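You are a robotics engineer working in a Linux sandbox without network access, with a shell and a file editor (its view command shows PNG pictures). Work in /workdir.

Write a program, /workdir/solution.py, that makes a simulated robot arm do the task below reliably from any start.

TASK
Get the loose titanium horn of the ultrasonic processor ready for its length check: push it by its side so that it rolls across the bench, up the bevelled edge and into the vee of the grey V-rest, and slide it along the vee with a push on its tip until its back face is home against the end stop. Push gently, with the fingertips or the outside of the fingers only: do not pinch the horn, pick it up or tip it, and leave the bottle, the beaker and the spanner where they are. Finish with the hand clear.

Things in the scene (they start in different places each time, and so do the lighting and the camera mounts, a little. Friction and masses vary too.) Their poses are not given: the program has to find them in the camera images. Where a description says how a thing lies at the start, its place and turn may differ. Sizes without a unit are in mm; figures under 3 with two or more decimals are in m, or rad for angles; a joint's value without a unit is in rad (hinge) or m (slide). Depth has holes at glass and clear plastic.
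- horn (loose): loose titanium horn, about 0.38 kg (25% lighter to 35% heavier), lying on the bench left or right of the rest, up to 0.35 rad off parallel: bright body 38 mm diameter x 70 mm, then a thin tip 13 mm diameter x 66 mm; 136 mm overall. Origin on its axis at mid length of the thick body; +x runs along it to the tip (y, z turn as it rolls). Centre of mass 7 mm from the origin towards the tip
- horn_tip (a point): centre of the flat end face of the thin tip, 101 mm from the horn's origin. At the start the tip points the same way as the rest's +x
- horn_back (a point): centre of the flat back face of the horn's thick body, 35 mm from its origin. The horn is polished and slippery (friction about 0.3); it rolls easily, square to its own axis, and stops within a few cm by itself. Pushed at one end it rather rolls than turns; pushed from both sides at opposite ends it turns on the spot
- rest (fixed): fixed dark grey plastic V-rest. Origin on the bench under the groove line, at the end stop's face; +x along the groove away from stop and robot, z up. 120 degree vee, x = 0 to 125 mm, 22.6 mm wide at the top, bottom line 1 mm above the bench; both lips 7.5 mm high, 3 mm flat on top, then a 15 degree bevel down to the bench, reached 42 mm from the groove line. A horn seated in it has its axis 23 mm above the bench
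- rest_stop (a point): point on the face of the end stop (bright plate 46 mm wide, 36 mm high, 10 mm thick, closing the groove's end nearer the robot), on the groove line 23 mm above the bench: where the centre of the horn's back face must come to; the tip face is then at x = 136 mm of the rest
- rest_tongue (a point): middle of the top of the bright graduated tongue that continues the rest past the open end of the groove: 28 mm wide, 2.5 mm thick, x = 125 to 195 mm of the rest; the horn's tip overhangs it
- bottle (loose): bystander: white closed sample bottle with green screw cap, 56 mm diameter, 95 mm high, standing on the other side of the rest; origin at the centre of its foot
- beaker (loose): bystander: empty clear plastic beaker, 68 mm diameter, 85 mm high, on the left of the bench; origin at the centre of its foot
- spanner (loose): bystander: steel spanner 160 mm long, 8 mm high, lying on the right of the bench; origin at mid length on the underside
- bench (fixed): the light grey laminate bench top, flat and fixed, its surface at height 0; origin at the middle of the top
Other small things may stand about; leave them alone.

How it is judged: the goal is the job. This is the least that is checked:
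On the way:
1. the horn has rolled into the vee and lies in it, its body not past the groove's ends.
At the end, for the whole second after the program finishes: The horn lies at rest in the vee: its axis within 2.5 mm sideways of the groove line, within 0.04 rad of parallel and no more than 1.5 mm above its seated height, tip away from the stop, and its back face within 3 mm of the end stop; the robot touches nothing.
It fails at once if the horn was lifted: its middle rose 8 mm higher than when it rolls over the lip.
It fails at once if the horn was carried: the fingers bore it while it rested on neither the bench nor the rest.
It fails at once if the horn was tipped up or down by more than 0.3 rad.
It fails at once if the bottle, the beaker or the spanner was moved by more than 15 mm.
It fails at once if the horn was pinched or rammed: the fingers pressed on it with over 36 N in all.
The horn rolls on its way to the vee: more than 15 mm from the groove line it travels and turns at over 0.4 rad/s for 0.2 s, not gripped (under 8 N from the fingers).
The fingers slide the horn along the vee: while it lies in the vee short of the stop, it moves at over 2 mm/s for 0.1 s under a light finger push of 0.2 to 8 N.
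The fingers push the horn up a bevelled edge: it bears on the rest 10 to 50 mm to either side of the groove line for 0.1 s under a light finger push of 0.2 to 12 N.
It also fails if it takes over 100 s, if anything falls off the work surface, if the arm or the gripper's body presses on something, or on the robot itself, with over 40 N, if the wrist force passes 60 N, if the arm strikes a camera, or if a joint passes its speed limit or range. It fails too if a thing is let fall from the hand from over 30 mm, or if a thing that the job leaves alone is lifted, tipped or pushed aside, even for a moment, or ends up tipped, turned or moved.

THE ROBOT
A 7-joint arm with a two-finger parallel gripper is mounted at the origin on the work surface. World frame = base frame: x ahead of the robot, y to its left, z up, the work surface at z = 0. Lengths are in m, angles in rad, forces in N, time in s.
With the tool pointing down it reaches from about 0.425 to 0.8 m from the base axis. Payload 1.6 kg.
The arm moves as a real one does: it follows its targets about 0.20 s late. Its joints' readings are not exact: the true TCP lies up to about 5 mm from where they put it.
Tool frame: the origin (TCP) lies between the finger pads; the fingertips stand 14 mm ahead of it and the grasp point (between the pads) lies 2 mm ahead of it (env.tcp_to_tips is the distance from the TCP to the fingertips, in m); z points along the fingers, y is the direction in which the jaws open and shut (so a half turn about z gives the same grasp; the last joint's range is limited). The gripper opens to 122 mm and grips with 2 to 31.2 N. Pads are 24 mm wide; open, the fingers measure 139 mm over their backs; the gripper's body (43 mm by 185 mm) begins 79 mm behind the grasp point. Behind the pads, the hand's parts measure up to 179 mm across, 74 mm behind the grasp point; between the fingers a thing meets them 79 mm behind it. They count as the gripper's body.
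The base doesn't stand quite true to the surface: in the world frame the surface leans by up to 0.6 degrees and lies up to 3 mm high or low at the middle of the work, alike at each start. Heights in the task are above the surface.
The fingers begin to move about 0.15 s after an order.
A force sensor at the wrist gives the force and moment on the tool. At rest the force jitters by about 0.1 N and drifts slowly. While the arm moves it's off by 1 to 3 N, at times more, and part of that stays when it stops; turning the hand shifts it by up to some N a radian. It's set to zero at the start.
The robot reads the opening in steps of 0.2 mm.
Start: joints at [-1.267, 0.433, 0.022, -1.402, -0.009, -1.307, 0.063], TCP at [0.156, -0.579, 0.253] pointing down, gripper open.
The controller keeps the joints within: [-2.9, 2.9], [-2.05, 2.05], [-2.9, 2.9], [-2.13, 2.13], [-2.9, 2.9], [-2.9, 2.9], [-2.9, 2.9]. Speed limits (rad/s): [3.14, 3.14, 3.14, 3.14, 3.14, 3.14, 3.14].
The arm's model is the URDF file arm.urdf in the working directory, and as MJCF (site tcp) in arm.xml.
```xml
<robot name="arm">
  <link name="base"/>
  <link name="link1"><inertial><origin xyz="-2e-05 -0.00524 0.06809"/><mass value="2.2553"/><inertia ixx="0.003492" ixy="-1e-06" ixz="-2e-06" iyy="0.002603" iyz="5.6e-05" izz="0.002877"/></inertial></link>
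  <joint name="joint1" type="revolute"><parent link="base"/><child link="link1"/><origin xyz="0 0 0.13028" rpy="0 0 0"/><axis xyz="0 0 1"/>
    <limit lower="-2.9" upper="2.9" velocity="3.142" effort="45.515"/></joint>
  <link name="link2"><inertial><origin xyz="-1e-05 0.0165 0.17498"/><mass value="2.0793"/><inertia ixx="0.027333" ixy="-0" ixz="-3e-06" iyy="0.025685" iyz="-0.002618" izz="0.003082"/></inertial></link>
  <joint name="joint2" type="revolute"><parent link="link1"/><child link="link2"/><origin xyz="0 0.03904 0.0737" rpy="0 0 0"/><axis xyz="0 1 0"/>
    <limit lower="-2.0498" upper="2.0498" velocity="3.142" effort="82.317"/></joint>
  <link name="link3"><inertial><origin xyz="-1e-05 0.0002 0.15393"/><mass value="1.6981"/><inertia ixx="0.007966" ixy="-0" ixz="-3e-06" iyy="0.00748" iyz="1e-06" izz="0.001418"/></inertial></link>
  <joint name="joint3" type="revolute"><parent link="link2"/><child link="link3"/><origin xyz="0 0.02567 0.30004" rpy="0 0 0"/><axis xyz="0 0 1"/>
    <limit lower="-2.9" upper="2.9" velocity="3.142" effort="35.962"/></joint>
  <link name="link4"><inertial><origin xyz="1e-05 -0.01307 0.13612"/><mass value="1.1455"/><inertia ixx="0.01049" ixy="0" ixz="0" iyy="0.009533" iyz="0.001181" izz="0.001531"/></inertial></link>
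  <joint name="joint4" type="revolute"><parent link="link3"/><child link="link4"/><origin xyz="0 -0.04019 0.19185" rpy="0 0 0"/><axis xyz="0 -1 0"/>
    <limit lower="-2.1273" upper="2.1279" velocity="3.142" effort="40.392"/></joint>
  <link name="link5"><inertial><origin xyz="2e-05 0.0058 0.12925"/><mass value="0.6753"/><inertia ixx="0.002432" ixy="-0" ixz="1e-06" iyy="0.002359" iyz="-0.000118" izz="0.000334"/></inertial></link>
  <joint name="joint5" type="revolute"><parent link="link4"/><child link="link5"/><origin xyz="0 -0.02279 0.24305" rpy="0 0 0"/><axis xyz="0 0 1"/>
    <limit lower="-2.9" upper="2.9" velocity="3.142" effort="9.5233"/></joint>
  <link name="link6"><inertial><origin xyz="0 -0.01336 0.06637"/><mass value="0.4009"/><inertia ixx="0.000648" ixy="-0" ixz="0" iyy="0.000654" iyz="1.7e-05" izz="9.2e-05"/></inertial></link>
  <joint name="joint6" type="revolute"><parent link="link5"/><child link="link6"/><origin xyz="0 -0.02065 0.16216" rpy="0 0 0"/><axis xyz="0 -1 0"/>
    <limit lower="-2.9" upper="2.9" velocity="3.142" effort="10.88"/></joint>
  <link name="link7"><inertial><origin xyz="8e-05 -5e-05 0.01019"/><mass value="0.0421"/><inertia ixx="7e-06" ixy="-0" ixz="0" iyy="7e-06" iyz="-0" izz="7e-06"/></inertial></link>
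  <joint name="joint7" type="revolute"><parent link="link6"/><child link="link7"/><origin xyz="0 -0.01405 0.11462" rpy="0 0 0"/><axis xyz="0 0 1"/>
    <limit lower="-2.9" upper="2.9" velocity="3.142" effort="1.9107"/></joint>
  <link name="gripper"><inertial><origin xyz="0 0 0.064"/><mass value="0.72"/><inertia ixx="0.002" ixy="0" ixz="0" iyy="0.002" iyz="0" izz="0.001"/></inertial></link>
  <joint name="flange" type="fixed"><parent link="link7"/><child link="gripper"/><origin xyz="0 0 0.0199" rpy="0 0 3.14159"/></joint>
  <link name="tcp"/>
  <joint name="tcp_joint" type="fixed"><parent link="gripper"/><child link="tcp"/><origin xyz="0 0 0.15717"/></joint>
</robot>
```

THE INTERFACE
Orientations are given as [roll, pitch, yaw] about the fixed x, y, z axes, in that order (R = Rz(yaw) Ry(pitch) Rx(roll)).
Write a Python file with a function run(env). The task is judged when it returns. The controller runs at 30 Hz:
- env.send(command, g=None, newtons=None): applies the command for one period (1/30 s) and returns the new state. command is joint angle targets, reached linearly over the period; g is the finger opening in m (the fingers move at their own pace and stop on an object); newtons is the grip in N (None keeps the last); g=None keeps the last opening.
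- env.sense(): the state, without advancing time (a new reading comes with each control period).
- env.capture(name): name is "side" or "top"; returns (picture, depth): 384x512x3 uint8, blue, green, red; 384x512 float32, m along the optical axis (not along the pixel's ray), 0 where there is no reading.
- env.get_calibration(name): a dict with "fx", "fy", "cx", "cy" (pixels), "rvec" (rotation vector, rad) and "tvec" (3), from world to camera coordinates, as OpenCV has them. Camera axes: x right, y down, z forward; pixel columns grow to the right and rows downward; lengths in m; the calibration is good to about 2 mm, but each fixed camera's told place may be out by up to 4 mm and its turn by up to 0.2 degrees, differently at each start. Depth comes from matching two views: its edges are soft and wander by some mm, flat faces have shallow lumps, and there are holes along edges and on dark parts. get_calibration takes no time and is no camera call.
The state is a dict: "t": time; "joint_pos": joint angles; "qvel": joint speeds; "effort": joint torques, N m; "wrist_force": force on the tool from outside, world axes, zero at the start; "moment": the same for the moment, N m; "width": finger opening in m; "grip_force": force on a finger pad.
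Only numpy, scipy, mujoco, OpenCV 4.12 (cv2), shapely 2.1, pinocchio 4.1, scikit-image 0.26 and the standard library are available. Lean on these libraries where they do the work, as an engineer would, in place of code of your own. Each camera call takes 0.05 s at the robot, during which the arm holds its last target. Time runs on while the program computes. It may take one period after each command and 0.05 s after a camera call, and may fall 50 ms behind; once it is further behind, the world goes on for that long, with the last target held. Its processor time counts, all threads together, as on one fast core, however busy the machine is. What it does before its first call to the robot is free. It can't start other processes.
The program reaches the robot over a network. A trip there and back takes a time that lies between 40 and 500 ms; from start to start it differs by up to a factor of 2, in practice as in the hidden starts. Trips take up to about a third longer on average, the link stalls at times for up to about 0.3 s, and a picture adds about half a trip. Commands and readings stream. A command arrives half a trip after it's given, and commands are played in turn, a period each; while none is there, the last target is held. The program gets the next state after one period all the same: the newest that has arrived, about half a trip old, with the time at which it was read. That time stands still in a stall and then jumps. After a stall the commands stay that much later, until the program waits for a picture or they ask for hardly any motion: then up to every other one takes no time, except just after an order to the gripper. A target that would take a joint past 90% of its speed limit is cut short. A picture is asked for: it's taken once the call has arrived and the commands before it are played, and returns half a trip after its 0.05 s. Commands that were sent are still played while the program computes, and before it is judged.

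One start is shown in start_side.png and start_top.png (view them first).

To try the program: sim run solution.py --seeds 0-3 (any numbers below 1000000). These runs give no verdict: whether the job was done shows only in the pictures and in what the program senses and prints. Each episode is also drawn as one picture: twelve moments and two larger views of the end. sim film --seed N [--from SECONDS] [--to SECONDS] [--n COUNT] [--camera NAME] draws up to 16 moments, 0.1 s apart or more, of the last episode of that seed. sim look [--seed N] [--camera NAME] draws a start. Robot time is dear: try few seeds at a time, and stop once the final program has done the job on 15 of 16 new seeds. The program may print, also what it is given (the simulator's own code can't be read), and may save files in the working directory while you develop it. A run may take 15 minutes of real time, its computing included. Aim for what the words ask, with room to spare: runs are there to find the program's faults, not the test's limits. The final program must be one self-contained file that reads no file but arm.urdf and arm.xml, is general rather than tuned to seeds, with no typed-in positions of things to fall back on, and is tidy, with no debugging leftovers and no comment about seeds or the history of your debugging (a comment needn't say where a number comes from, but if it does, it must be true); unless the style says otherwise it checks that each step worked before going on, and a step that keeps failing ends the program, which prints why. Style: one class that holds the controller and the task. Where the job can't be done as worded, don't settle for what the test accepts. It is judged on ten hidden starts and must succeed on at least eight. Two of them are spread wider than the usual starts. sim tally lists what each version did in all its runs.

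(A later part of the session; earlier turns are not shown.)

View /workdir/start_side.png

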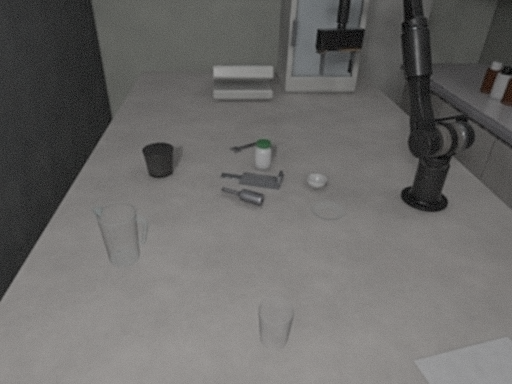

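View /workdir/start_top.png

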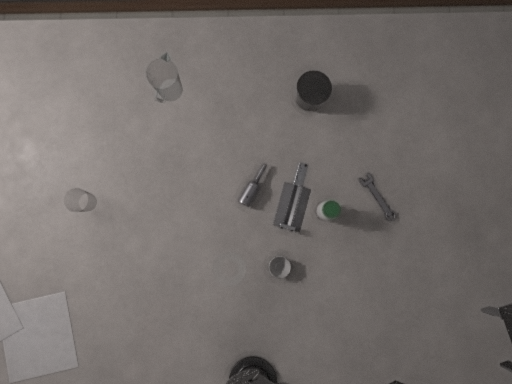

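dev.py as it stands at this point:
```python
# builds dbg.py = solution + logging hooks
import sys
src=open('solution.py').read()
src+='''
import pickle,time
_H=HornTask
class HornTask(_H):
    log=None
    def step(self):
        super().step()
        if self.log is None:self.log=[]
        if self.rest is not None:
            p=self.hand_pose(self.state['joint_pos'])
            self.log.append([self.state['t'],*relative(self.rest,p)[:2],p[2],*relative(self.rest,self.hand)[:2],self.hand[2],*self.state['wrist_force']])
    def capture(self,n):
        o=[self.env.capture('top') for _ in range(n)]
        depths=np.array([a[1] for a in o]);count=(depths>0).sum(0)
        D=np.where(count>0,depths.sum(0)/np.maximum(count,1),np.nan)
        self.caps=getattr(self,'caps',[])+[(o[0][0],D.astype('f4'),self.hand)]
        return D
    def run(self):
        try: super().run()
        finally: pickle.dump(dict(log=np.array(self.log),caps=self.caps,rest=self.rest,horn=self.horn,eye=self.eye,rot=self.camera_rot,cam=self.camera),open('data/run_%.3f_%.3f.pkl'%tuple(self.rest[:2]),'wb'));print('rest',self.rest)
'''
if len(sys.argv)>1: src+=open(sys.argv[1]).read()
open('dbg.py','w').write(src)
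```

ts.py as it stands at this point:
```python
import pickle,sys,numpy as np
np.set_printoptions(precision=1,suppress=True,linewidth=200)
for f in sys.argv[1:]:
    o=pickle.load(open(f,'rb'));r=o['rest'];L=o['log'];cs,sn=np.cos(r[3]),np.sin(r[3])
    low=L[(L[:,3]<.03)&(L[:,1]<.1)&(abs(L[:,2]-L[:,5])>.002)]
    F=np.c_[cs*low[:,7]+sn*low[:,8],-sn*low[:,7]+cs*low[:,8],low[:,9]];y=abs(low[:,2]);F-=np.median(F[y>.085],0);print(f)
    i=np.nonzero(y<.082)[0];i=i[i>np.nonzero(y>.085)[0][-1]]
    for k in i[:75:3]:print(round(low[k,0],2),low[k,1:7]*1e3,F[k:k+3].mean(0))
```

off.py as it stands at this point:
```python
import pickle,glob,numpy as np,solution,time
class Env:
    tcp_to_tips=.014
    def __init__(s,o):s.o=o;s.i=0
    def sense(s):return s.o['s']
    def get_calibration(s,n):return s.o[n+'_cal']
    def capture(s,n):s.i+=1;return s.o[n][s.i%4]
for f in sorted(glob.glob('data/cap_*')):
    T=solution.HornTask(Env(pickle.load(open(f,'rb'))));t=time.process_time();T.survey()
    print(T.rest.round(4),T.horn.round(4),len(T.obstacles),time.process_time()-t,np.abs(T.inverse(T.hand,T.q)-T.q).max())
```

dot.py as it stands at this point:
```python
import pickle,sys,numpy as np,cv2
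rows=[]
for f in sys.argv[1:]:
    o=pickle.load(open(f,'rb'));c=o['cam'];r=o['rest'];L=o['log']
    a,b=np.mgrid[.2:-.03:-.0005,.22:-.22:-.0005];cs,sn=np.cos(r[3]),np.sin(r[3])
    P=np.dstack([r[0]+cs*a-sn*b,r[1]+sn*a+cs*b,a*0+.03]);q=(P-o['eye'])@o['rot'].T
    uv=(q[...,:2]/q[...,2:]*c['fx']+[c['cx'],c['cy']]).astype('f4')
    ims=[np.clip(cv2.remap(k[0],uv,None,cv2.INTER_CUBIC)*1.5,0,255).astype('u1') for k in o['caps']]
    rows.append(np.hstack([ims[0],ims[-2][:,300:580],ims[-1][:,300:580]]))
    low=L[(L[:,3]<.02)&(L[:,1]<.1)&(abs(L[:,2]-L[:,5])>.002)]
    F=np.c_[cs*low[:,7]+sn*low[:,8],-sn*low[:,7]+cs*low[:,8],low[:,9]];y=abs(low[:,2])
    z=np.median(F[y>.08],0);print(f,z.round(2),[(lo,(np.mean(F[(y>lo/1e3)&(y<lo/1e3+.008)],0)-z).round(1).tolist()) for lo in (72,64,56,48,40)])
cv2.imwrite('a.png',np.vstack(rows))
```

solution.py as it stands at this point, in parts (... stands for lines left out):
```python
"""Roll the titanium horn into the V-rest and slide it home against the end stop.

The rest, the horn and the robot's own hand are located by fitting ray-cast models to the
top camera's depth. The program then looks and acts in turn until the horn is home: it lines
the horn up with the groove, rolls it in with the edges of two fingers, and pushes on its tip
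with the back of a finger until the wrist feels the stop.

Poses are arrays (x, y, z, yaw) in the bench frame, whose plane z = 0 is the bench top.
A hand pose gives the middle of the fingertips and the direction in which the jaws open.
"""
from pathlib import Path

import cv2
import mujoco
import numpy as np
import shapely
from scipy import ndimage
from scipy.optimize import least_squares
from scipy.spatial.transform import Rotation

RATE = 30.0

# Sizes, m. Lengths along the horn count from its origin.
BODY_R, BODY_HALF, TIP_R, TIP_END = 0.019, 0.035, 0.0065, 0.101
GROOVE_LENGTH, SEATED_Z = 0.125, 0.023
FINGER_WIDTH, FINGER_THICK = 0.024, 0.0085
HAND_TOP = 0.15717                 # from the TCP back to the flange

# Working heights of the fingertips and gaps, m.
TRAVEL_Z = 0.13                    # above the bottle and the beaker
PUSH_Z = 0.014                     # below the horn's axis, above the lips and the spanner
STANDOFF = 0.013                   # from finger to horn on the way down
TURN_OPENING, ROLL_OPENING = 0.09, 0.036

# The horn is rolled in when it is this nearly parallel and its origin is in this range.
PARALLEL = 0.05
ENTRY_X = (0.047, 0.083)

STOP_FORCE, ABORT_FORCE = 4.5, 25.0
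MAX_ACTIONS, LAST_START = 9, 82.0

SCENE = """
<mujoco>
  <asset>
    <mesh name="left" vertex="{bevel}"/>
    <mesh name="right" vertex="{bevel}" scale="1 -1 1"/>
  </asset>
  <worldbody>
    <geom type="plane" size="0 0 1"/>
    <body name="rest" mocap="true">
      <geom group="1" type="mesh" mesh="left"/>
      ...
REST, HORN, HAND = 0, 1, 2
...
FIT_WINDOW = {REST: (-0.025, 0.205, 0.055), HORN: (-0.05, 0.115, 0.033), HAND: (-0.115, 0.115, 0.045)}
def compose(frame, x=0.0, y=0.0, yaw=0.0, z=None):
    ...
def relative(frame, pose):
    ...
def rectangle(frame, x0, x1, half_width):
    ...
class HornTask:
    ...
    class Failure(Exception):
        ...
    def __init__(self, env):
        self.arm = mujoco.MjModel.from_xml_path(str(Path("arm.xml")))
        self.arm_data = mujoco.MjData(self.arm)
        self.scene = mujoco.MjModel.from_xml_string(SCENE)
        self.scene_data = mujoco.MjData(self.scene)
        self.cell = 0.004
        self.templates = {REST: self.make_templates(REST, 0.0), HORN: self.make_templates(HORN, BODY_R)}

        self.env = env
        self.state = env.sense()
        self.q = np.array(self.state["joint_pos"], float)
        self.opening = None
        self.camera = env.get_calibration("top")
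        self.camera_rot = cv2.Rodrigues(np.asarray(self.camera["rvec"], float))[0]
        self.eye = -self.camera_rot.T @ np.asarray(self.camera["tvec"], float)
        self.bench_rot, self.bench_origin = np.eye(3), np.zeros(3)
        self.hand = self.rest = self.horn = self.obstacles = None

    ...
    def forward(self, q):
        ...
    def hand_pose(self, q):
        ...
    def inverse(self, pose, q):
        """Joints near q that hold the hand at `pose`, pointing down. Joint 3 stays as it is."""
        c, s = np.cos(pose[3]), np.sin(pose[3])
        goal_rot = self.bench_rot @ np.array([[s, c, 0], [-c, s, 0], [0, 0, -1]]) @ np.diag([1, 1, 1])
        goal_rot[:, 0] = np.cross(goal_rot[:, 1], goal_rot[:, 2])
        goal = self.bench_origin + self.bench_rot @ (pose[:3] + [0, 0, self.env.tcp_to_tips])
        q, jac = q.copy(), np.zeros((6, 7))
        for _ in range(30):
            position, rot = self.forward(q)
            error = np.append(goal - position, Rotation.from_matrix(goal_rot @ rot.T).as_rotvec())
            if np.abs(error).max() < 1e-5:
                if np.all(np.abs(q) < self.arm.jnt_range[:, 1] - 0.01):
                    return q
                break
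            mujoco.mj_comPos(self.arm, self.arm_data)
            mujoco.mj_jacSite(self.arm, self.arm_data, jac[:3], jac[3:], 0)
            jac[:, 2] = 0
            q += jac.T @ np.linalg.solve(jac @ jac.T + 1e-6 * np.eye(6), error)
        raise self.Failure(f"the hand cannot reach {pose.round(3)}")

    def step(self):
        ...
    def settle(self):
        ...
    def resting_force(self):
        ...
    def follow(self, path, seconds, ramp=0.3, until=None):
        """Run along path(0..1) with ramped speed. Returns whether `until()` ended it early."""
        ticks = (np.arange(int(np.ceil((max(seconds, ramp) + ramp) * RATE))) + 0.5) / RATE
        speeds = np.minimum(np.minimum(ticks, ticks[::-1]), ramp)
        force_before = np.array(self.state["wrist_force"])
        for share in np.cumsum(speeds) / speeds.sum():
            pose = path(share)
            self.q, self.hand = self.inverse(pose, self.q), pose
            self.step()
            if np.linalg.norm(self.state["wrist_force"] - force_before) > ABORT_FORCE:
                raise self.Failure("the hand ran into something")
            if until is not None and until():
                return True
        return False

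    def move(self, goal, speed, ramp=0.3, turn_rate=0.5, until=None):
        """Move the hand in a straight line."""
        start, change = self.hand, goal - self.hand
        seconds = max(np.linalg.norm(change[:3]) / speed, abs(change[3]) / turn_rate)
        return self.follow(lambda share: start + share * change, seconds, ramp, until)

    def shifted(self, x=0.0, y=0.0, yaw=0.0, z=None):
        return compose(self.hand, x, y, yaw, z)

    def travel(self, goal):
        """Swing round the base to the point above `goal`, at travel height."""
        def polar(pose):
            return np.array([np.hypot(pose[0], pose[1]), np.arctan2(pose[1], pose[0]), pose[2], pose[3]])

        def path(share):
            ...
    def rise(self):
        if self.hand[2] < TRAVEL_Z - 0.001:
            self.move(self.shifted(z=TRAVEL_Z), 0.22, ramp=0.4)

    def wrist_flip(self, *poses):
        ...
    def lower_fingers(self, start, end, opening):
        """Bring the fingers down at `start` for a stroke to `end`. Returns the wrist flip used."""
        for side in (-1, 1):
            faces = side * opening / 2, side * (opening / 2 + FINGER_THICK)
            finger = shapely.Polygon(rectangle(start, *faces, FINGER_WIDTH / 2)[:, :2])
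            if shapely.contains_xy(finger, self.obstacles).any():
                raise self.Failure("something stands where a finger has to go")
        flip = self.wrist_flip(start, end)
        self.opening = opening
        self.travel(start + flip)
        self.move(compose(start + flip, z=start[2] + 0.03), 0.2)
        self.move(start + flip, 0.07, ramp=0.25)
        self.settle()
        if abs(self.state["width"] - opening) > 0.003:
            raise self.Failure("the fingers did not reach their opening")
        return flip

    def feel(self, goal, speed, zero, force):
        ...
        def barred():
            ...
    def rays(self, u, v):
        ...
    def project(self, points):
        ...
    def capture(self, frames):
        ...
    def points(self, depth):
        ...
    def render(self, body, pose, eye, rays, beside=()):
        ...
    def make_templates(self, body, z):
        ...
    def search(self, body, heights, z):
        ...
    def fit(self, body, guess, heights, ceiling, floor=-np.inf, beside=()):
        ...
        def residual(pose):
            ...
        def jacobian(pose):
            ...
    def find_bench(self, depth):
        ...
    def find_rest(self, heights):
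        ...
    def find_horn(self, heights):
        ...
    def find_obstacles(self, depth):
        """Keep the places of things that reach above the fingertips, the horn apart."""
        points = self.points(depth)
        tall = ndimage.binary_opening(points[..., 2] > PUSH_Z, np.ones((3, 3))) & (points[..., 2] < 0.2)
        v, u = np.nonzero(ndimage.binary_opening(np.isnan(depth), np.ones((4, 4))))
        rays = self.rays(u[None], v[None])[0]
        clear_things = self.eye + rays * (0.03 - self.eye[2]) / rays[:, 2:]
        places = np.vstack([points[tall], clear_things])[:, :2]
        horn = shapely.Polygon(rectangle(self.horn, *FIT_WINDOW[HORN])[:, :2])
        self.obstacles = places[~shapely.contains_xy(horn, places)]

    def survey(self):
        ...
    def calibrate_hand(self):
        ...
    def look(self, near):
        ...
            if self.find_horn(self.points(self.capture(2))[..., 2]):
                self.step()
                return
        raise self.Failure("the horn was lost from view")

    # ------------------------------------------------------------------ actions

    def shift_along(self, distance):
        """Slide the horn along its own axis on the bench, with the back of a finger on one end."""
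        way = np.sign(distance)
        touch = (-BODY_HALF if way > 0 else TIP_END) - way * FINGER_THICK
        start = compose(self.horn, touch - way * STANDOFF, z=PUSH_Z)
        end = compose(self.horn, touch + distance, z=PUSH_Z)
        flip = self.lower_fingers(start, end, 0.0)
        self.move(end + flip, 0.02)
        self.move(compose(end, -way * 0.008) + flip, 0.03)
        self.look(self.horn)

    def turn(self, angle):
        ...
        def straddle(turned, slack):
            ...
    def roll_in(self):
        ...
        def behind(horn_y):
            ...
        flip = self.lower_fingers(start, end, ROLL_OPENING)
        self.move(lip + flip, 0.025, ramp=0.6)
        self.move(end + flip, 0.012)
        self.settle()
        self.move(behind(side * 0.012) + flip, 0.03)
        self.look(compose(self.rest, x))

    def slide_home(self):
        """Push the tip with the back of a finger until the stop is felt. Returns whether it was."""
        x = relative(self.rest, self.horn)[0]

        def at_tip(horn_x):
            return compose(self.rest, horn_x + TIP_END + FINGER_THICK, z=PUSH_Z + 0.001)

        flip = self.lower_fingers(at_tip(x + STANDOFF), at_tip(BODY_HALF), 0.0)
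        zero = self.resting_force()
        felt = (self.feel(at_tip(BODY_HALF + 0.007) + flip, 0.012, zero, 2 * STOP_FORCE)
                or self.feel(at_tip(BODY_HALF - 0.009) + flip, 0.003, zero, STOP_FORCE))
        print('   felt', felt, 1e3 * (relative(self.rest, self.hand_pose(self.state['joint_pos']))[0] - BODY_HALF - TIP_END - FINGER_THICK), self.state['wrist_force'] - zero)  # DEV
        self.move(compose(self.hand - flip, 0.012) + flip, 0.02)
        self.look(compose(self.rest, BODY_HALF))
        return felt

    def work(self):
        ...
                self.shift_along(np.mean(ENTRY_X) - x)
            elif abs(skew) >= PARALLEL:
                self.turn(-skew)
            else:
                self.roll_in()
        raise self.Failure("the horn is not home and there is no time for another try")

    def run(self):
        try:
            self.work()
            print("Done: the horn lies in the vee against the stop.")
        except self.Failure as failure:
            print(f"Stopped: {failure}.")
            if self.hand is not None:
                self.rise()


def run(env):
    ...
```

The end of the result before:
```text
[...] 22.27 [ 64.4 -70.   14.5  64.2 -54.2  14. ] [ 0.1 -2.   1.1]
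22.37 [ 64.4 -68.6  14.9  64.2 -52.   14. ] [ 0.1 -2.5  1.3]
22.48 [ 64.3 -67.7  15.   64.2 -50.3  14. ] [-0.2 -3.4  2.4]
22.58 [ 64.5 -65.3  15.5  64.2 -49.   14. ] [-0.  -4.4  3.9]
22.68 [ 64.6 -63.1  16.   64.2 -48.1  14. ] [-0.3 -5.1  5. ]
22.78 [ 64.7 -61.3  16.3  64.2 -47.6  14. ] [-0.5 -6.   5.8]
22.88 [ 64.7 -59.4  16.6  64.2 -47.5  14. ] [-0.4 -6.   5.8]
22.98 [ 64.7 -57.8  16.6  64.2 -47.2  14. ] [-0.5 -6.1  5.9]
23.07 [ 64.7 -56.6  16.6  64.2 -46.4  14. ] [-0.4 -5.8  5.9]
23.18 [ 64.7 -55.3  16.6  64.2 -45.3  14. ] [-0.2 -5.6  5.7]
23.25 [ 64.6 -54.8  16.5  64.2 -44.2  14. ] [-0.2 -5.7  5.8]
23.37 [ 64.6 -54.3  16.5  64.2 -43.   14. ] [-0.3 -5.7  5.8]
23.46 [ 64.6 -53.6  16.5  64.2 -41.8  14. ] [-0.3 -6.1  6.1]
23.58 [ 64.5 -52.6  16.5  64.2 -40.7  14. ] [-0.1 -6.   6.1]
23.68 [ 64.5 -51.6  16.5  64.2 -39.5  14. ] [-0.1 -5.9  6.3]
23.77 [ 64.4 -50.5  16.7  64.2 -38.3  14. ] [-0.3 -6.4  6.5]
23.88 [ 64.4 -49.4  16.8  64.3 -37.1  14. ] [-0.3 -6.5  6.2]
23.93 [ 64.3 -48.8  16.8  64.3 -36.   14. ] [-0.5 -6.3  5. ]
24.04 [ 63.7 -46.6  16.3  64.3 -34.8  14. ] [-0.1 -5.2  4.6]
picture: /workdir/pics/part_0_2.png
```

```bash
cd /workdir; rm data/run_*; cat > var.py <<'E'
_H2=HornTask
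class HornTask(_H2):
    def roll_in(self):
        np.set_printoptions(precision=1,suppress=True,linewidth=250)
        x, y, skew = relative(self.rest, self.horn)
        side = np.sign(y);y0=y
        for name,yaw,reach,op,zs in (('edge',0,.012,.036,(.014,.021)),('back',np.pi/2,.0085,0.,(.02,.014,.009)),('corner',np.pi/2-.5,.0132,0.,(.012,))):
            def behind(hy,z): return compose(self.rest,x+.005,side*(hy+BODY_R+reach),yaw,z=z)
            flip=self.lower_fingers(behind(abs(y0)+.013,.014),behind(.02,.014),op)
            for z in zs:
                self.move(behind(.055,z)+flip,.025);zero=self.resting_force();n=len(self.log)
                self.move(behind(.02,z)+flip,.02);self.settle();m=len(self.log)
                self.move(behind(.055,z)+flip,.02);self.settle()
                L=np.array(self.log[n:]);cs,sn=np.cos(self.rest[3]),np.sin(self.rest[3]);L[:,7:]-=zero
                F=np.c_[side*(-sn*L[:,7]+cs*L[:,8]),L[:,9]];hy=abs(L[:,2])-BODY_R-reach;up=np.arange(len(L))<m-n
                print(name,z,[F[up&(hy>a/1e3)&(hy<a/1e3+.005)].mean(0).round(1).tolist() for a in (42,37,32,27,22)],'back',F[~up&(hy>.027)&(hy<.042)].mean(0).round(2).tolist())
            self.move(behind(.085,.014)+flip,.04);self.rise();y0=.08
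        raise self.Failure('test')
E
python3 dev.py var.py; sim run dbg.py --seeds 0,2
```

```text
seed 0: ran (73.56 s, 0.71 s of it while the program computed)
  peaks (forces smoothed over 0.04 s; joint_speed as a share of its limit): {'wrist_N': 3.6, 'joint_speed': 0.47}
  printed:
       horn fit 0.06407894 0.0019475405117157353
       hand fit [ 4.83710599  2.28250713 -1.19732682] 0.0021730179561971763 0.0009524747572548965 5.2917
      5.3 s: horn 31.1 mm from the stop, -106.0 mm from the groove line, 20.2 mm high, 0.159 rad off parallel
       turn end (np.float64(0.06613926574527557), np.float64(-0.1060331633119692), np.float64(0.0)) [ 0.02643299  0.04608856 -0.15636573]
       horn fit 0.050066948 0.0022623900598854048
     15.3 s: horn 31.5 mm from the stop, -105.0 mm from the groove line, 20.2 mm high, 0.015 rad off parallel
    edge 0.014 [[2.3, 1.0], [3.0, 1.8], [2.8, 1.7], [2.9, 1.5], [3.0, 1.6]] back [-0.02, 0.02]
    edge 0.021 [[0.2, 0.2], [-0.1, -0.0], [-0.3, -0.1], [0.0, 0.2], [0.0, -0.1]] back [-0.33, 0.19]
    back 0.02 [[0.1, -0.1], [0.3, -0.0], [0.3, -0.0], [-0.1, -0.2], [-0.1, 0.0]] back [-0.19, -0.19]
    back 0.014 [[0.2, -0.0], [0.3, 0.0], [0.2, -0.1], [0.4, 0.1], [-0.1, 0.1]] back [-0.16, -0.02]
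    back 0.009 [[-0.1, -0.1], [0.1, -0.1], [0.3, -0.5], [0.3, -0.2], [0.2, -0.1]] back [0.03, -0.16]
    corner 0.012 [[-0.2, -0.2], [0.0, 0.0], [-0.3, 0.0], [-0.2, 0.0], [-0.0, 0.0]] back [-0.34, -0.01]
    Stopped: test.
    rest [ 0.5  0.1 -0.  -0.3]
seed 2: ran (72.71 s, 0.83 s of it while the program computed)
  peaks (forces smoothed over 0.04 s; joint_speed as a share of its limit): {'wrist_N': 6.37, 'joint_speed': 0.48}
  printed:
       horn fit 0.06039759 0.001985132070804991
       hand fit [6.16156936 1.84541291 0.40860549] -0.0058308411937002536 0.0015474947511218808 4.4667
      4.5 s: horn 23.9 mm from the stop, -127.5 mm from the groove line, 17.7 mm high, -0.308 rad off parallel
       turn end (np.float64(0.05894054839555572), np.float64(-0.12751642060956997), np.float64(0.0)) [-0.41127359  0.42238136 -0.21530923]
       horn fit 0.053099588 0.0019765045785341447
     14.6 s: horn 23.7 mm from the stop, -125.9 mm from the groove line, 18.6 mm high, -0.005 rad off parallel
    edge 0.014 [[2.1, 1.0], [3.9, 2.7], [3.9, 2.6], [3.8, 2.5], [4.1, 2.5]] back [0.43, -0.37]
    edge 0.021 [[2.3, 1.4], [5.0, 3.7], [4.5, 3.0], [4.3, 2.3], [4.6, 2.2]] back [0.73, -0.46]
    back 0.02 [[2.0, 1.0], [3.2, 1.7], [3.2, 2.2], [3.2, 1.8], [3.3, 1.6]] back [-0.2, 0.02]
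    back 0.014 [[0.0, 0.2], [0.3, 0.1], [0.0, 0.1], [-0.1, -0.1], [-0.2, -0.0]] back [-0.07, 0.08]
    back 0.009 [[-0.1, 0.0], [0.1, -0.1], [0.2, -0.1], [-0.0, -0.1], [0.2, -0.0]] back [-0.28, -0.12]
    corner 0.012 [[-0.1, -0.0], [-0.1, -0.1], [-0.1, -0.3], [0.0, -0.1], [-0.3, -0.1]] back [-0.41, 0.02]
    Stopped: test.
    rest [ 0.5 -0.1 -0.  -0.2]
seed 0 drawn, picture: /workdir/pics/film_14_0.png
seed 2 drawn, picture: /workdir/pics/film_14_2.png
2 run
```

```bash
cd /workdir; rm data/run_*; python3 - <<'E'
s=open('solution.py').read()
a=s.index('    def roll_in');b=s.index('    def slide_home')
s=s[:a]+'''    def roll_in(self):
        """Roll the horn into the vee, one fingertip on its body and the other on the root of its tip.

        Fingers rubbing on the thick body alone brake it so much that it skids up the bevel. On the
        thin tip they have less leverage, and on the bevel they rise along with the tip's surface.
        """
        x, y, skew = relative(self.rest, self.horn)
        side = np.sign(y)
        slant = -side * np.arcsin((BODY_R - TIP_R) / (ROLL_OPENING + FINGER_THICK))

        def behind(distance, z):
            """The hand against the horn when that is `distance` from the groove line."""
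            horn_y = side * distance
            corner = compose(self.rest, x + (y - horn_y) * np.tan(skew) - 0.022, horn_y + side * BODY_R, slant)
            return compose(corner, ROLL_OPENING / 2, side * FINGER_WIDTH / 2, z=z)

        start = behind(abs(y) + STANDOFF, PUSH_Z)
        flip = self.lower_fingers(start, behind(0, PUSH_Z), ROLL_OPENING)
        # Past the lip the horn drops in by itself, so the fingers stop just short of it seated.
        knots = [0.002, BEVEL_TOP, BEVEL_FOOT, BEVEL_FOOT + 0.02]
        heights = [0.024, 0.024, 0.009, PUSH_Z]

        def push(begin, end, speed):
            def path(share):
                distance = begin + share * (end - begin)
                return behind(distance, np.interp(distance, knots, heights)) + flip
            self.follow(path, abs(end - begin) / speed, ramp=0.4)

        push(abs(y) + STANDOFF, BEVEL_FOOT + 0.005, 0.025)
        push(BEVEL_FOOT + 0.005, knots[0], 0.013)
        self.settle()
        self.move(behind(0.012, self.hand[2]) + flip, 0.03)
        self.look(compose(self.rest, x))

'''+s[b:]
s=s.replace("0.09, 0.036","0.09, 0.07").replace("FINGER_WIDTH, FINGER_THICK = ","BEVEL_FOOT, BEVEL_TOP = 0.0445, 0.019   # groove line to the horn's axis at either end of the bevel\nFINGER_WIDTH, FINGER_THICK = ")
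open('solution.py','w').write(s)
E
sed -i 's/for lo in (72,64,56,48,40)/for lo in (68,60,52,44,36)/' dot.py
python3 dev.py; sim run dbg.py --seeds 0,2; python3 dot.py data/run_*; python3 ts.py data/run_*
```

View /workdir/a.png

```text
seed 0: ran (44.53 s, 1.15 s of it while the program computed)
  peaks (forces smoothed over 0.04 s; joint_speed as a share of its limit): {'wrist_N': 6.38, 'joint_speed': 0.41}
  printed:
       horn fit 0.06407894 0.0019475405117157353
       hand fit [ 4.83710599  2.28250713 -1.19732682] 0.0021730179561971763 0.0009524747572548965 5.2917
      5.3 s: horn 31.1 mm from the stop, -106.0 mm from the groove line, 20.2 mm high, 0.159 rad off parallel
       turn end (np.float64(0.06613926574527557), np.float64(-0.1060331633119692), np.float64(0.0)) [ 0.02643299  0.04608856 -0.15636573]
       horn fit 0.050066948 0.0022623900598854048
     15.3 s: horn 31.5 mm from the stop, -105.0 mm from the groove line, 20.2 mm high, 0.015 rad off parallel
       horn fit 0.08207085 0.002395138777656738
     29.6 s: horn 31.2 mm from the stop, 0.2 mm from the groove line, 22.9 mm high, -0.007 rad off parallel
       felt True 2.2478468685113233 [ 5.37987079 -0.73074489 -1.40523294]
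       horn fit 0.09618626 0.002511679171597184
     43.0 s: horn 1.0 mm from the stop, 0.9 mm from the groove line, 23.1 mm high, 0.002 rad off parallel
    Done: the horn lies in the vee against the stop.
    rest [ 4.53554564e-01  9.30888536e-02 -3.11054441e-04 -2.89070637e-01]
seed 2: ran (43.85 s, 1.41 s of it while the program computed)
  peaks (forces smoothed over 0.04 s; joint_speed as a share of its limit): {'wrist_N': 6.63, 'joint_speed': 0.45}
  printed:
       horn fit 0.06039759 0.001985132070804991
       hand fit [6.16156936 1.84541291 0.40860549] -0.0058308411937002536 0.0015474947511218808 4.4667
      4.5 s: horn 23.9 mm from the stop, -127.5 mm from the groove line, 17.7 mm high, -0.308 rad off parallel
       turn end (np.float64(0.05894054839555572), np.float64(-0.12751642060956997), np.float64(0.0)) [-0.43228405  0.26089309 -0.06764568]
       horn fit 0.06114213 0.002066505796732312
     14.4 s: horn 23.1 mm from the stop, -125.9 mm from the groove line, 18.0 mm high, -0.019 rad off parallel
       horn fit 0.103959486 0.002095895858036548
     29.2 s: horn 24.4 mm from the stop, -0.2 mm from the groove line, 23.3 mm high, -0.006 rad off parallel
       felt True 0.32475195454243627 [ 5.09561505 -1.72577243 -1.27576853]
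       horn fit 0.10748886 0.0023029358382564593
     42.4 s: horn 0.2 mm from the stop, -0.6 mm from the groove line, 22.9 mm high, -0.001 rad off parallel
    Done: the horn lies in the vee against the stop.
    rest [ 5.07321511e-01 -1.18609712e-01 -4.13339490e-05 -2.47879583e-01]
seed 0 drawn, picture: /workdir/pics/film_16_0.png
seed 2 drawn, picture: /workdir/pics/film_16_2.png
2 run
data/run_0.454_0.093.pkl [ 0.73 -0.18 -0.  ] [(68, [-0.2, -0.6, 0.3]), (60, [-0.2, -2.0, 1.2]), (52, [0.4, -1.2, 0.5]), (44, [0.4, -1.1, 0.3]), (36, [nan, nan, nan])]
data/run_0.507_-0.119.pkl [-0.73  0.19  0.02] [(68, [0.1, -1.1, 0.5]), (60, [-0.1, -2.9, 1.5]), (52, [0.1, -2.1, 0.9]), (44, [-0.0, -1.8, 0.4]), (36, [nan, nan, nan])]
data/run_0.454_0.093.pkl
21.3 [ 80.  -80.9  11.7  80.1 -74.8  10.2] [-0.   0.4  0.1]
21.4 [ 80.1 -78.6  11.2  80.1 -74.5  10.2] [-0.1  0.4 -0.1]
21.49 [ 80.1 -77.   10.8  80.1 -73.9  10. ] [-0.3  0.2 -0.1]
21.58 [ 80.1 -75.9  10.5  80.1 -73.    9.8] [-0.1  0.3 -0.2]
21.69 [ 80.1 -75.1  10.3  80.1 -71.8   9.5] [-0.   0.2 -0.1]
21.81 [ 80.1 -74.5  10.2  80.1 -70.5   9.2] [0.2 0.3 0.1]
21.9 [ 80.1 -74.1  10.1  80.  -69.2   9.4] [0.  0.1 0.3]
22.01 [ 80.1 -73.3   9.8  80.  -67.9  10.1] [-0.   0.   0.2]
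22.11 [ 80.1 -72.2   9.6  80.  -66.6  10.9] [ 0.1 -0.2  0.1]
22.15 [ 80.  -71.9   9.5  80.  -65.3  11.6] [-0.2 -0.3 -0. ]
22.15 [ 80.  -71.9   9.5  80.  -64.   12.4] [-0.4 -0.6  0.2]
22.38 [ 80.1 -70.6   9.7  79.9 -62.7  13.2] [-0.6 -1.5  0.7]
22.51 [ 80.5 -69.2  10.1  79.9 -61.4  13.9] [-0.4 -1.5  0.9]
22.61 [ 80.5 -68.8  10.4  79.9 -60.1  14.7] [-0.5 -2.   1. ]
22.7 [ 80.5 -68.4  10.7  79.9 -58.8  15.5] [-0.3 -1.8  0.8]
22.81 [ 80.5 -68.1  11.1  79.9 -57.5  16.2] [-0.  -1.5  0.7]
22.91 [ 80.4 -67.7  11.6  79.8 -56.2  17. ] [-0.3 -2.2  1.1]
23.01 [ 80.3 -65.6  12.   79.8 -54.9  17.7] [-0.2 -2.4  1.5]
23.09 [ 80.1 -63.1  12.2  79.8 -53.6  18.5] [-0.  -1.8  1.1]
23.21 [ 79.6 -60.1  12.8  79.8 -52.3  19.3] [-0.  -1.3  0.8]
23.29 [ 79.5 -58.5  13.9  79.8 -51.   20. ] [ 0.3 -1.1  0.5]
23.39 [ 79.5 -56.5  15.2  79.7 -49.7  20.8] [ 0.4 -1.2  0.5]
23.5 [ 79.4 -54.1  16.5  79.7 -48.4  21.6] [ 0.5 -0.9  0.3]
23.6 [ 79.3 -52.1  17.6  79.7 -47.1  22.3] [ 0.4 -1.3  0.4]
23.71 [ 79.2 -50.5  18.5  79.7 -45.8  23.1] [ 0.3 -1.3  0.5]
data/run_0.507_-0.119.pkl
21.42 [ 74.2 -81.8  12.7  74.1 -74.8  10.3] [-0.1 -0.1  0.1]
21.52 [ 74.3 -79.6  12.4  74.1 -74.6  10.2] [-0.  -0.2 -0.1]
21.62 [ 74.4 -77.6  12.2  74.1 -74.1  10.1] [-0.3 -0.1  0.1]
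21.72 [ 74.5 -76.1  12.   74.1 -73.3   9.9] [-0.  -0.1  0.1]
21.79 [ 74.6 -75.5  11.9  74.1 -72.2   9.6] [ 0.1 -0.3  0.2]
21.92 [ 74.6 -74.8  11.8  74.2 -70.9   9.3] [ 0.2 -0.4  0. ]
22.02 [ 74.6 -74.1  11.7  74.2 -69.6   9.1] [ 0.3 -0.4  0.1]
22.12 [ 74.7 -73.3  11.6  74.2 -68.3   9.9] [-0.1 -0.4  0.3]
22.19 [ 74.7 -72.6  11.6  74.2 -67.   10.6] [-0.1 -0.4  0.3]
22.32 [ 74.9 -71.1  11.4  74.3 -65.7  11.4] [ 0.1 -0.5  0.4]
22.42 [ 74.9 -70.3  11.3  74.3 -64.4  12.2] [-0.1 -1.5  0.8]
22.52 [ 75.  -70.2  11.4  74.3 -63.1  12.9] [ 0.  -1.7  0.5]
22.62 [ 75.  -70.   11.5  74.3 -61.8  13.7] [ 0.1 -2.3  1.1]
22.7 [ 75.  -69.8  11.7  74.4 -60.5  14.4] [-0.  -2.3  1. ]
22.82 [ 74.9 -69.6  11.9  74.4 -59.2  15.2] [ 0.4 -3.   1.6]
22.92 [ 74.1 -67.4  11.8  74.4 -57.9  16. ] [-0.2 -3.   1.3]
23.02 [ 73.7 -64.5  11.7  74.4 -56.6  16.7] [-0.2 -2.8  1.5]
23.12 [ 73.3 -61.6  11.5  74.5 -55.3  17.5] [ 0.1 -2.9  1.8]
23.21 [ 73.1 -59.9  11.7  74.5 -54.   18.3] [ 0.2 -2.7  1.4]
23.32 [ 73.1 -57.9  13.2  74.5 -52.8  19. ] [-0.  -2.1  1. ]
23.42 [ 73.2 -55.6  14.6  74.5 -51.5  19.8] [-0.  -1.8  0.7]
23.52 [ 73.2 -53.4  16.1  74.6 -50.2  20.5] [ 0.2 -1.7  0.5]
23.62 [ 73.2 -51.4  17.2  74.6 -48.9  21.3] [ 0.1 -1.7  0.4]
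23.93 [ 73.2 -46.8  19.8  74.7 -44.5  23.8] [-0.1 -1.8  0.3]
24.02 [ 73.2 -45.9  20.4  74.7 -43.3  24. ] [ 0.1 -1.4  0.1]
numpy/_core/fromnumeric.py:3860: RuntimeWarning: Mean of empty slice.
  return _methods._mean(a, axis=axis, dtype=dtype,
numpy/_core/_methods.py:136: RuntimeWarning: invalid value encountered in divide
  ret = um.true_divide(
```

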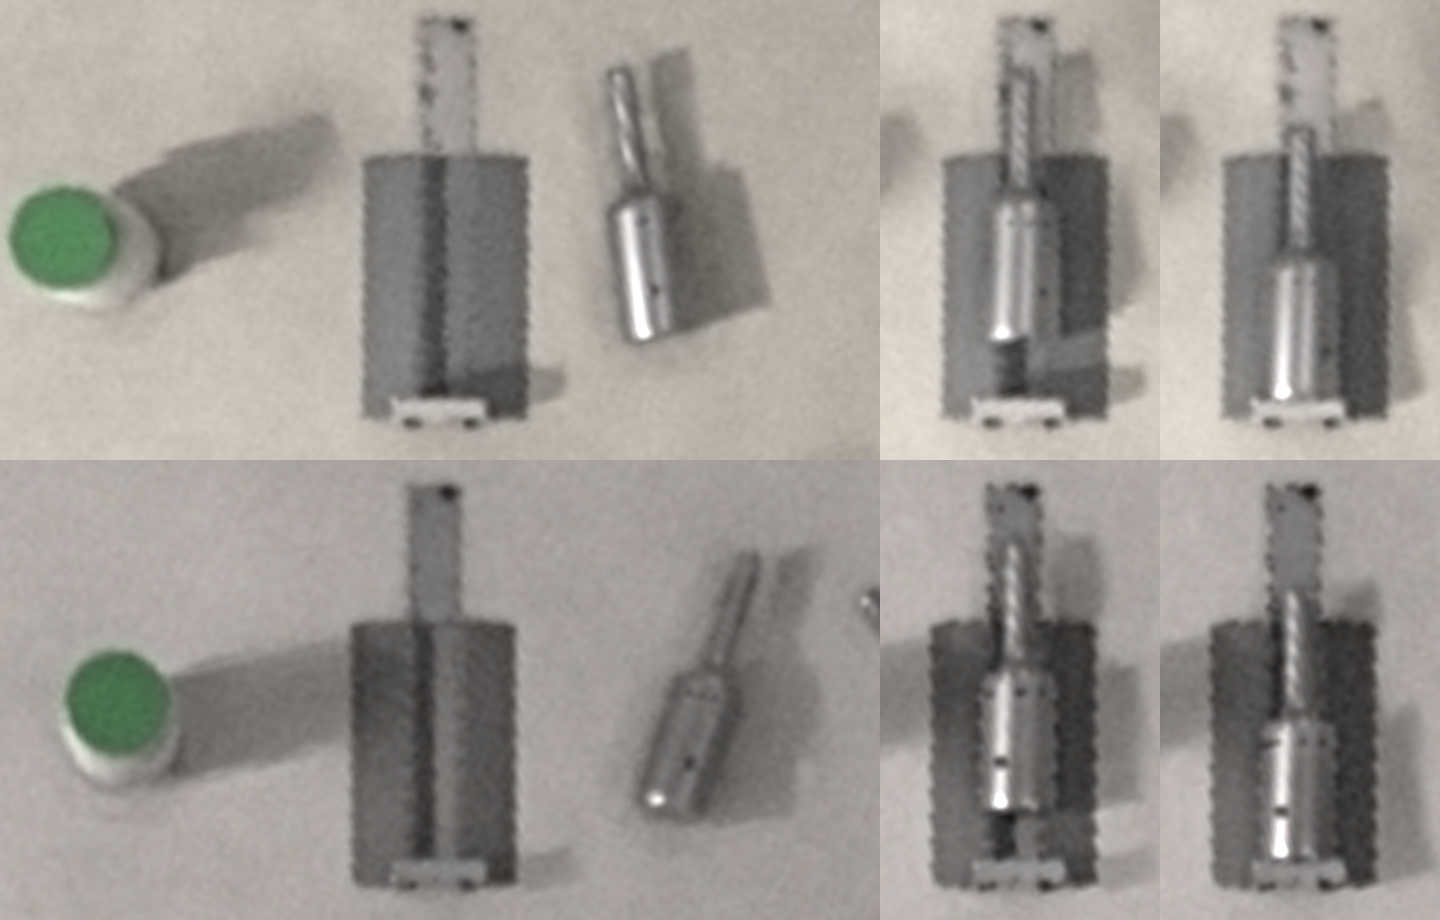

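```bash
cd /workdir; python3 - <<'E'
s=open('solution.py').read()
def rep(a,b):
    global s
    assert s.count(a)==1,a
    s=s.replace(a,b)
def block(a,b,new):
    global s
    s=s[:s.index(a)]+new+s[s.index(b):]
rep("from pathlib import Path\n\n","")
rep('str(Path("arm.xml"))','"arm.xml"')
rep("rolls it in with the edges of two fingers, and pushes on its tip\nwith the back of a finger until","rolls it in with two fingertips, and pushes on its tip with\nthe outside of the shut fingers until")
block("# Sizes, m.","SCENE =",'''# Sizes, m. Lengths along the horn count from its origin.
BODY_R, BODY_HALF, TIP_R, TIP_END = 0.019, 0.035, 0.0065, 0.101
GROOVE_LENGTH, SEATED_Z = 0.125, 0.023
BEVEL_FOOT, BEVEL_TOP = 0.0445, 0.019    # groove line to the horn's axis at either end of the bevel
FINGER_WIDTH, FINGER_THICK = 0.024, 0.0085
HAND_HALF_LENGTH, HAND_HALF_WIDTH = 0.0925, 0.0215
HAND_TOP = 0.15717                       # from the TCP back to the flange
UPRIGHT_REACH = 0.435                    # nearer the base than this, the hand has to lean

# Working heights of the fingertips and gaps, m.
TRAVEL_Z = 0.13                          # above the bottle and the beaker
PUSH_Z = 0.014                           # below the horn's axis, above the lips and the spanner
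STANDOFF = 0.013                         # from finger to horn on the way down
TURN_OPENING, ROLL_OPENING = 0.09, 0.07

# The horn is rolled in once it is this nearly parallel and its origin will arrive in this range.
PARALLEL = 0.05
ENTRY_X = (0.045, 0.084)

STOP_FORCE, ABORT_FORCE = 4.5, 25.0      # N
LAST_START = 78.0                        # s; an action begun later might overrun the time allowed

''')
rep("        self.opening = None\n","        self.opening = None\n        self.force_limit = ABORT_FORCE\n")
block('        c, s = np.cos(pose[3]), np.sin(pose[3])\n        goal_rot','        q, jac =','''        c, s = np.cos(pose[3]), np.sin(pose[3])
        radius = np.hypot(pose[0], pose[1])
        lean = max(UPRIGHT_REACH - radius, 0) / 0.28 * np.array([-pose[1], pose[0], 0]) / radius
        goal_rot = self.bench_rot @ Rotation.from_rotvec(lean).as_matrix() @ [[-s, c, 0], [c, s, 0], [0, 0, -1]]
        goal = self.bench_origin + self.bench_rot @ pose[:3] - goal_rot[:, 2] * self.env.tcp_to_tips
''')
rep('        force_before = np.array(self.state["wrist_force"])\n','')
rep('self.state["wrist_force"] - force_before) > ABORT_FORCE','self.state["wrist_force"]) > self.force_limit')
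rep('''    def shifted(self, x=0.0, y=0.0, yaw=0.0, z=None):
        return compose(self.hand, x, y, yaw, z)

''','')
rep("self.shifted(z=TRAVEL_Z)","compose(self.hand, z=TRAVEL_Z)")
rep("shapely.contains_xy(finger, self.obstacles).any()","shapely.contains_xy(finger, self.obstacles[:, :2]).any()")
rep("places = np.vstack([points[tall], clear_things])[:, :2]","places = np.vstack([points[tall], clear_things])")
rep("contains_xy(horn, places)]","contains_xy(horn, places[:, :2])]")
rep('"""Keep the places of things that reach above the fingertips, the horn apart."""','"""Keep the points of things that reach above the fingertips, the horn apart."""')
block("    def shift_along","    def turn(",'''    def end_pusher(self, frame, face_x, way, z):
        """A function giving the pose at which the shut fingers meet an end face at x along `frame`.

        The push goes `way` (+1 or -1) along x. The back of a finger makes it, unless the hand's
        body would then hang over something tall and has more room turned across.
        """
        def pusher(yaw, depth):
            return lambda x: compose(frame, x - way * depth, yaw=yaw, z=z)

        def tallest_below(at):
            outline = rectangle(at(face_x - way * STANDOFF), -HAND_HALF_LENGTH, HAND_HALF_LENGTH, HAND_HALF_WIDTH)
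            below = shapely.contains_xy(shapely.Polygon(outline[:, :2]).buffer(0.015), self.obstacles[:, :2])
            return self.obstacles[below, 2].max(initial=0.08)

        return min(pusher(0.0, FINGER_THICK), pusher(np.pi / 2, FINGER_WIDTH / 2), key=tallest_below)

    def shift_along(self, distance):
        """Slide the horn along its own axis on the bench with a push on one end."""
        way = np.sign(distance)
        face = -BODY_HALF if way > 0 else TIP_END
        at = self.end_pusher(self.horn, face, way, PUSH_Z)
        flip = self.lower_fingers(at(face - way * STANDOFF), at(face + distance), 0.0)
        self.move(at(face + distance) + flip, 0.02)
        self.move(at(face + distance - way * 0.008) + flip, 0.03)
        self.look(self.horn)

''')
block("        def behind(distance, z):","    def run(self)",'''        def behind(distance):
            """The hand against the horn when that is `distance` from the groove line."""
            horn_y = side * distance
            corner = compose(self.rest, x + (y - horn_y) * np.tan(skew) - 0.022, horn_y + side * BODY_R, slant)
            z = np.interp(distance, [BEVEL_TOP, BEVEL_FOOT, BEVEL_FOOT + 0.02], [0.024, 0.009, PUSH_Z])
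            return compose(corner, ROLL_OPENING / 2, side * FINGER_WIDTH / 2, z=z)

        def push(begin, end, speed):
            self.follow(lambda share: behind(begin + share * (end - begin)) + flip, abs(end - begin) / speed, 0.4)

        # Past the lip the horn drops in by itself, so the fingers stop just short of it seated.
        first, last = abs(y) + STANDOFF, 0.002
        slow = min(first, BEVEL_FOOT + 0.005)
        flip = self.lower_fingers(behind(first), behind(last), ROLL_OPENING)
        push(first, slow, 0.025)
        push(slow, last, 0.013)
        self.settle()
        push(last, last + 0.01, 0.03)
        self.look(compose(self.rest, x))

    def slide_home(self):
        """Push on the tip until the stop is felt. Returns whether it was."""
        tip, home = relative(self.rest, self.horn)[0] + TIP_END, BODY_HALF + TIP_END
        at = self.end_pusher(self.rest, tip, -1, SEATED_Z - 0.005)
        flip = self.lower_fingers(at(tip + STANDOFF), at(home), 0.0)
        zero = self.resting_force()
        felt = (self.feel(at(home + 0.009) + flip, 0.012, zero, 1.5 * STOP_FORCE)
                or self.feel(at(home - 0.009) + flip, 0.003, zero, STOP_FORCE))
        print('   felt', felt, 1e3 * (relative(self.rest, self.hand_pose(self.state['joint_pos']))[0] - relative(self.rest, at(home))[0]), self.state['wrist_force'] - zero, at(0)[3] - self.rest[3])  # DEV
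        self.move(self.hand + at(0.012) - at(0), 0.02)
        self.look(compose(self.rest, BODY_HALF))
        return felt

    def work(self):
        """Look and act in turn until the horn is home."""
        self.survey()
        self.calibrate_hand()
        felt_stop = False
        while True:
            x, y, skew = relative(self.rest, self.horn)
            gap = x - BODY_HALF
            seated = abs(y) < 0.005 and abs(skew) < 0.07 and self.horn[2] < SEATED_Z + 0.004
            parallel = abs(skew) < PARALLEL
            entry = x + y * np.tan(skew) if parallel else x
            print(f"{self.state['t']:5.1f} s: horn {1e3 * gap:.1f} mm from the stop, {1e3 * y:.1f} mm from the "
                  f"groove line, {1e3 * self.horn[2]:.1f} mm high, {skew:.3f} rad off parallel")
            if seated and felt_stop and gap < 0.0025:
                return
            if self.state["t"] > LAST_START:
                raise self.Failure("the horn is not seen home and there is no time for another try")
            felt_stop = False
            if seated:
                felt_stop = self.slide_home()
            elif abs(y) > BEVEL_FOOT and not ENTRY_X[0] < entry < ENTRY_X[1]:
                self.shift_along(np.mean(ENTRY_X) - entry)
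            elif not parallel:
                self.turn(-skew)
            else:
                self.roll_in()

''')
rep('''            if self.hand is not None:
''','''            if self.hand is not None:
                self.force_limit = np.inf
''')
open('solution.py','w').write(s)
E
cat >> off.py <<'E'
    o=T.obstacles;c=o[(o[:,0]>.72)&(o[:,1]<0)&(o[:,2]>.08)];print('  cup',c[:,:2].min(0).round(3),c[:,:2].max(0).round(3),np.percentile(c[:,2],[50,100]).round(3), T.end_pusher(T.rest,.18,-1,.018)(0)[3]-T.rest[3])
q=T.q
for r in np.arange(.55,.33,-.02):
    q=T.inverse(np.array([r,0,.009,-np.pi]),q if r<.55 else np.array([0,.7,.02,-1.7,0,-.7,1.57]));print(round(r,2),q.round(2),T.hand_pose(q).round(4))
E
OMP_NUM_THREADS=1 python3 off.py
```

```text
   horn fit 0.06745787 0.0019801267244285033
[ 5.069e-01 -1.184e-01 -1.000e-04 -2.511e-01] [ 0.533  -0.2565  0.0179 -0.557 ] 4396 0.87996129 0.01855938187780093
  cup [ 0.792 -0.244] [ 0.891 -0.149] [0.089 0.095] 1.5707963267948966
   horn fit 0.05352906 0.001964193370140602
[ 4.170e-01 -1.313e-01 -1.000e-04  4.940e-02] [ 0.4949 -0.2989  0.0189 -0.1921] 4405 0.8948856720000002 0.02004674668947759
  cup [ 0.785 -0.248] [ 0.884 -0.152] [0.089 0.093] 0.0
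   horn fit 0.03951977 0.0019008432315861462
[ 0.4706 -0.0329  0.0006  0.2721] [ 0.5835 -0.1832  0.0193  0.2041] 4361 0.8781605360000002 0.011950763762974326
  cup [ 0.783 -0.239] [ 0.881 -0.144] [0.089 0.095] 0.0
   horn fit 0.06552285 0.001920807541006421
[ 4.533e-01  9.310e-02 -4.000e-04 -2.880e-01] [ 0.4865 -0.0276  0.0204 -0.1282] 4700 0.7165619930000005 0.01518742539283946
  cup [ 0.791 -0.245] [ 0.89  -0.149] [0.089 0.093] 0.0
   horn fit 0.067464575 0.0018917517821791963
[ 5.364e-01 -8.250e-02  3.000e-04 -1.385e-01] [ 0.6056  0.0397  0.0191 -0.4518] 4500 0.6706894969999997 0.01619762774781175
  cup [ 0.785 -0.245] [ 0.884 -0.149] [0.089 0.094] 1.5707963267948966
   horn fit 0.05164633 0.001590480849520844
[ 4.934e-01 -2.000e-04 -6.000e-04 -2.791e-01] [ 0.5328 -0.1523  0.0196 -0.4868] 4374 0.9250976629999998 0.017153242644069255
  cup [ 0.783 -0.248] [ 0.882 -0.152] [0.089 0.095] 0.0
0.55 [ 0.05  0.58  0.02 -1.81 -0.03 -0.74  1.66] [ 0.55   -0.      0.009  -3.1416]
0.53 [ 0.05  0.56  0.02 -1.87 -0.03 -0.71  1.66] [ 0.53    0.      0.009  -3.1416]
0.51 [ 0.05  0.53  0.02 -1.92 -0.03 -0.68  1.66] [ 0.51    0.      0.009  -3.1416]
0.49 [ 0.06  0.5   0.02 -1.98 -0.03 -0.66  1.67] [ 0.49    0.      0.009  -3.1416]
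0.47 [ 0.06  0.47  0.02 -2.03 -0.03 -0.63  1.67] [ 0.47    0.      0.009  -3.1416]
0.45 [ 0.06  0.45  0.02 -2.08 -0.03 -0.61  1.67] [ 0.45    0.      0.009  -3.1416]
Traceback (most recent call last):
  File "/workdir/off.py", line 14, in <module>
    q=T.inverse(np.array([r,0,.009,-np.pi]),q if r<.55 else np.array([0,.7,.02,-1.7,0,-.7,1.57]));print(round(r,2),q.round(2),T.hand_pose(q).round(4))
  File "/workdir/solution.py", line 152, in inverse
    raise self.Failure(f"the hand cannot reach {pose.round(3)}")
solution.HornTask.Failure: the hand cannot reach [ 0.43   0.     0.009 -3.142]
```

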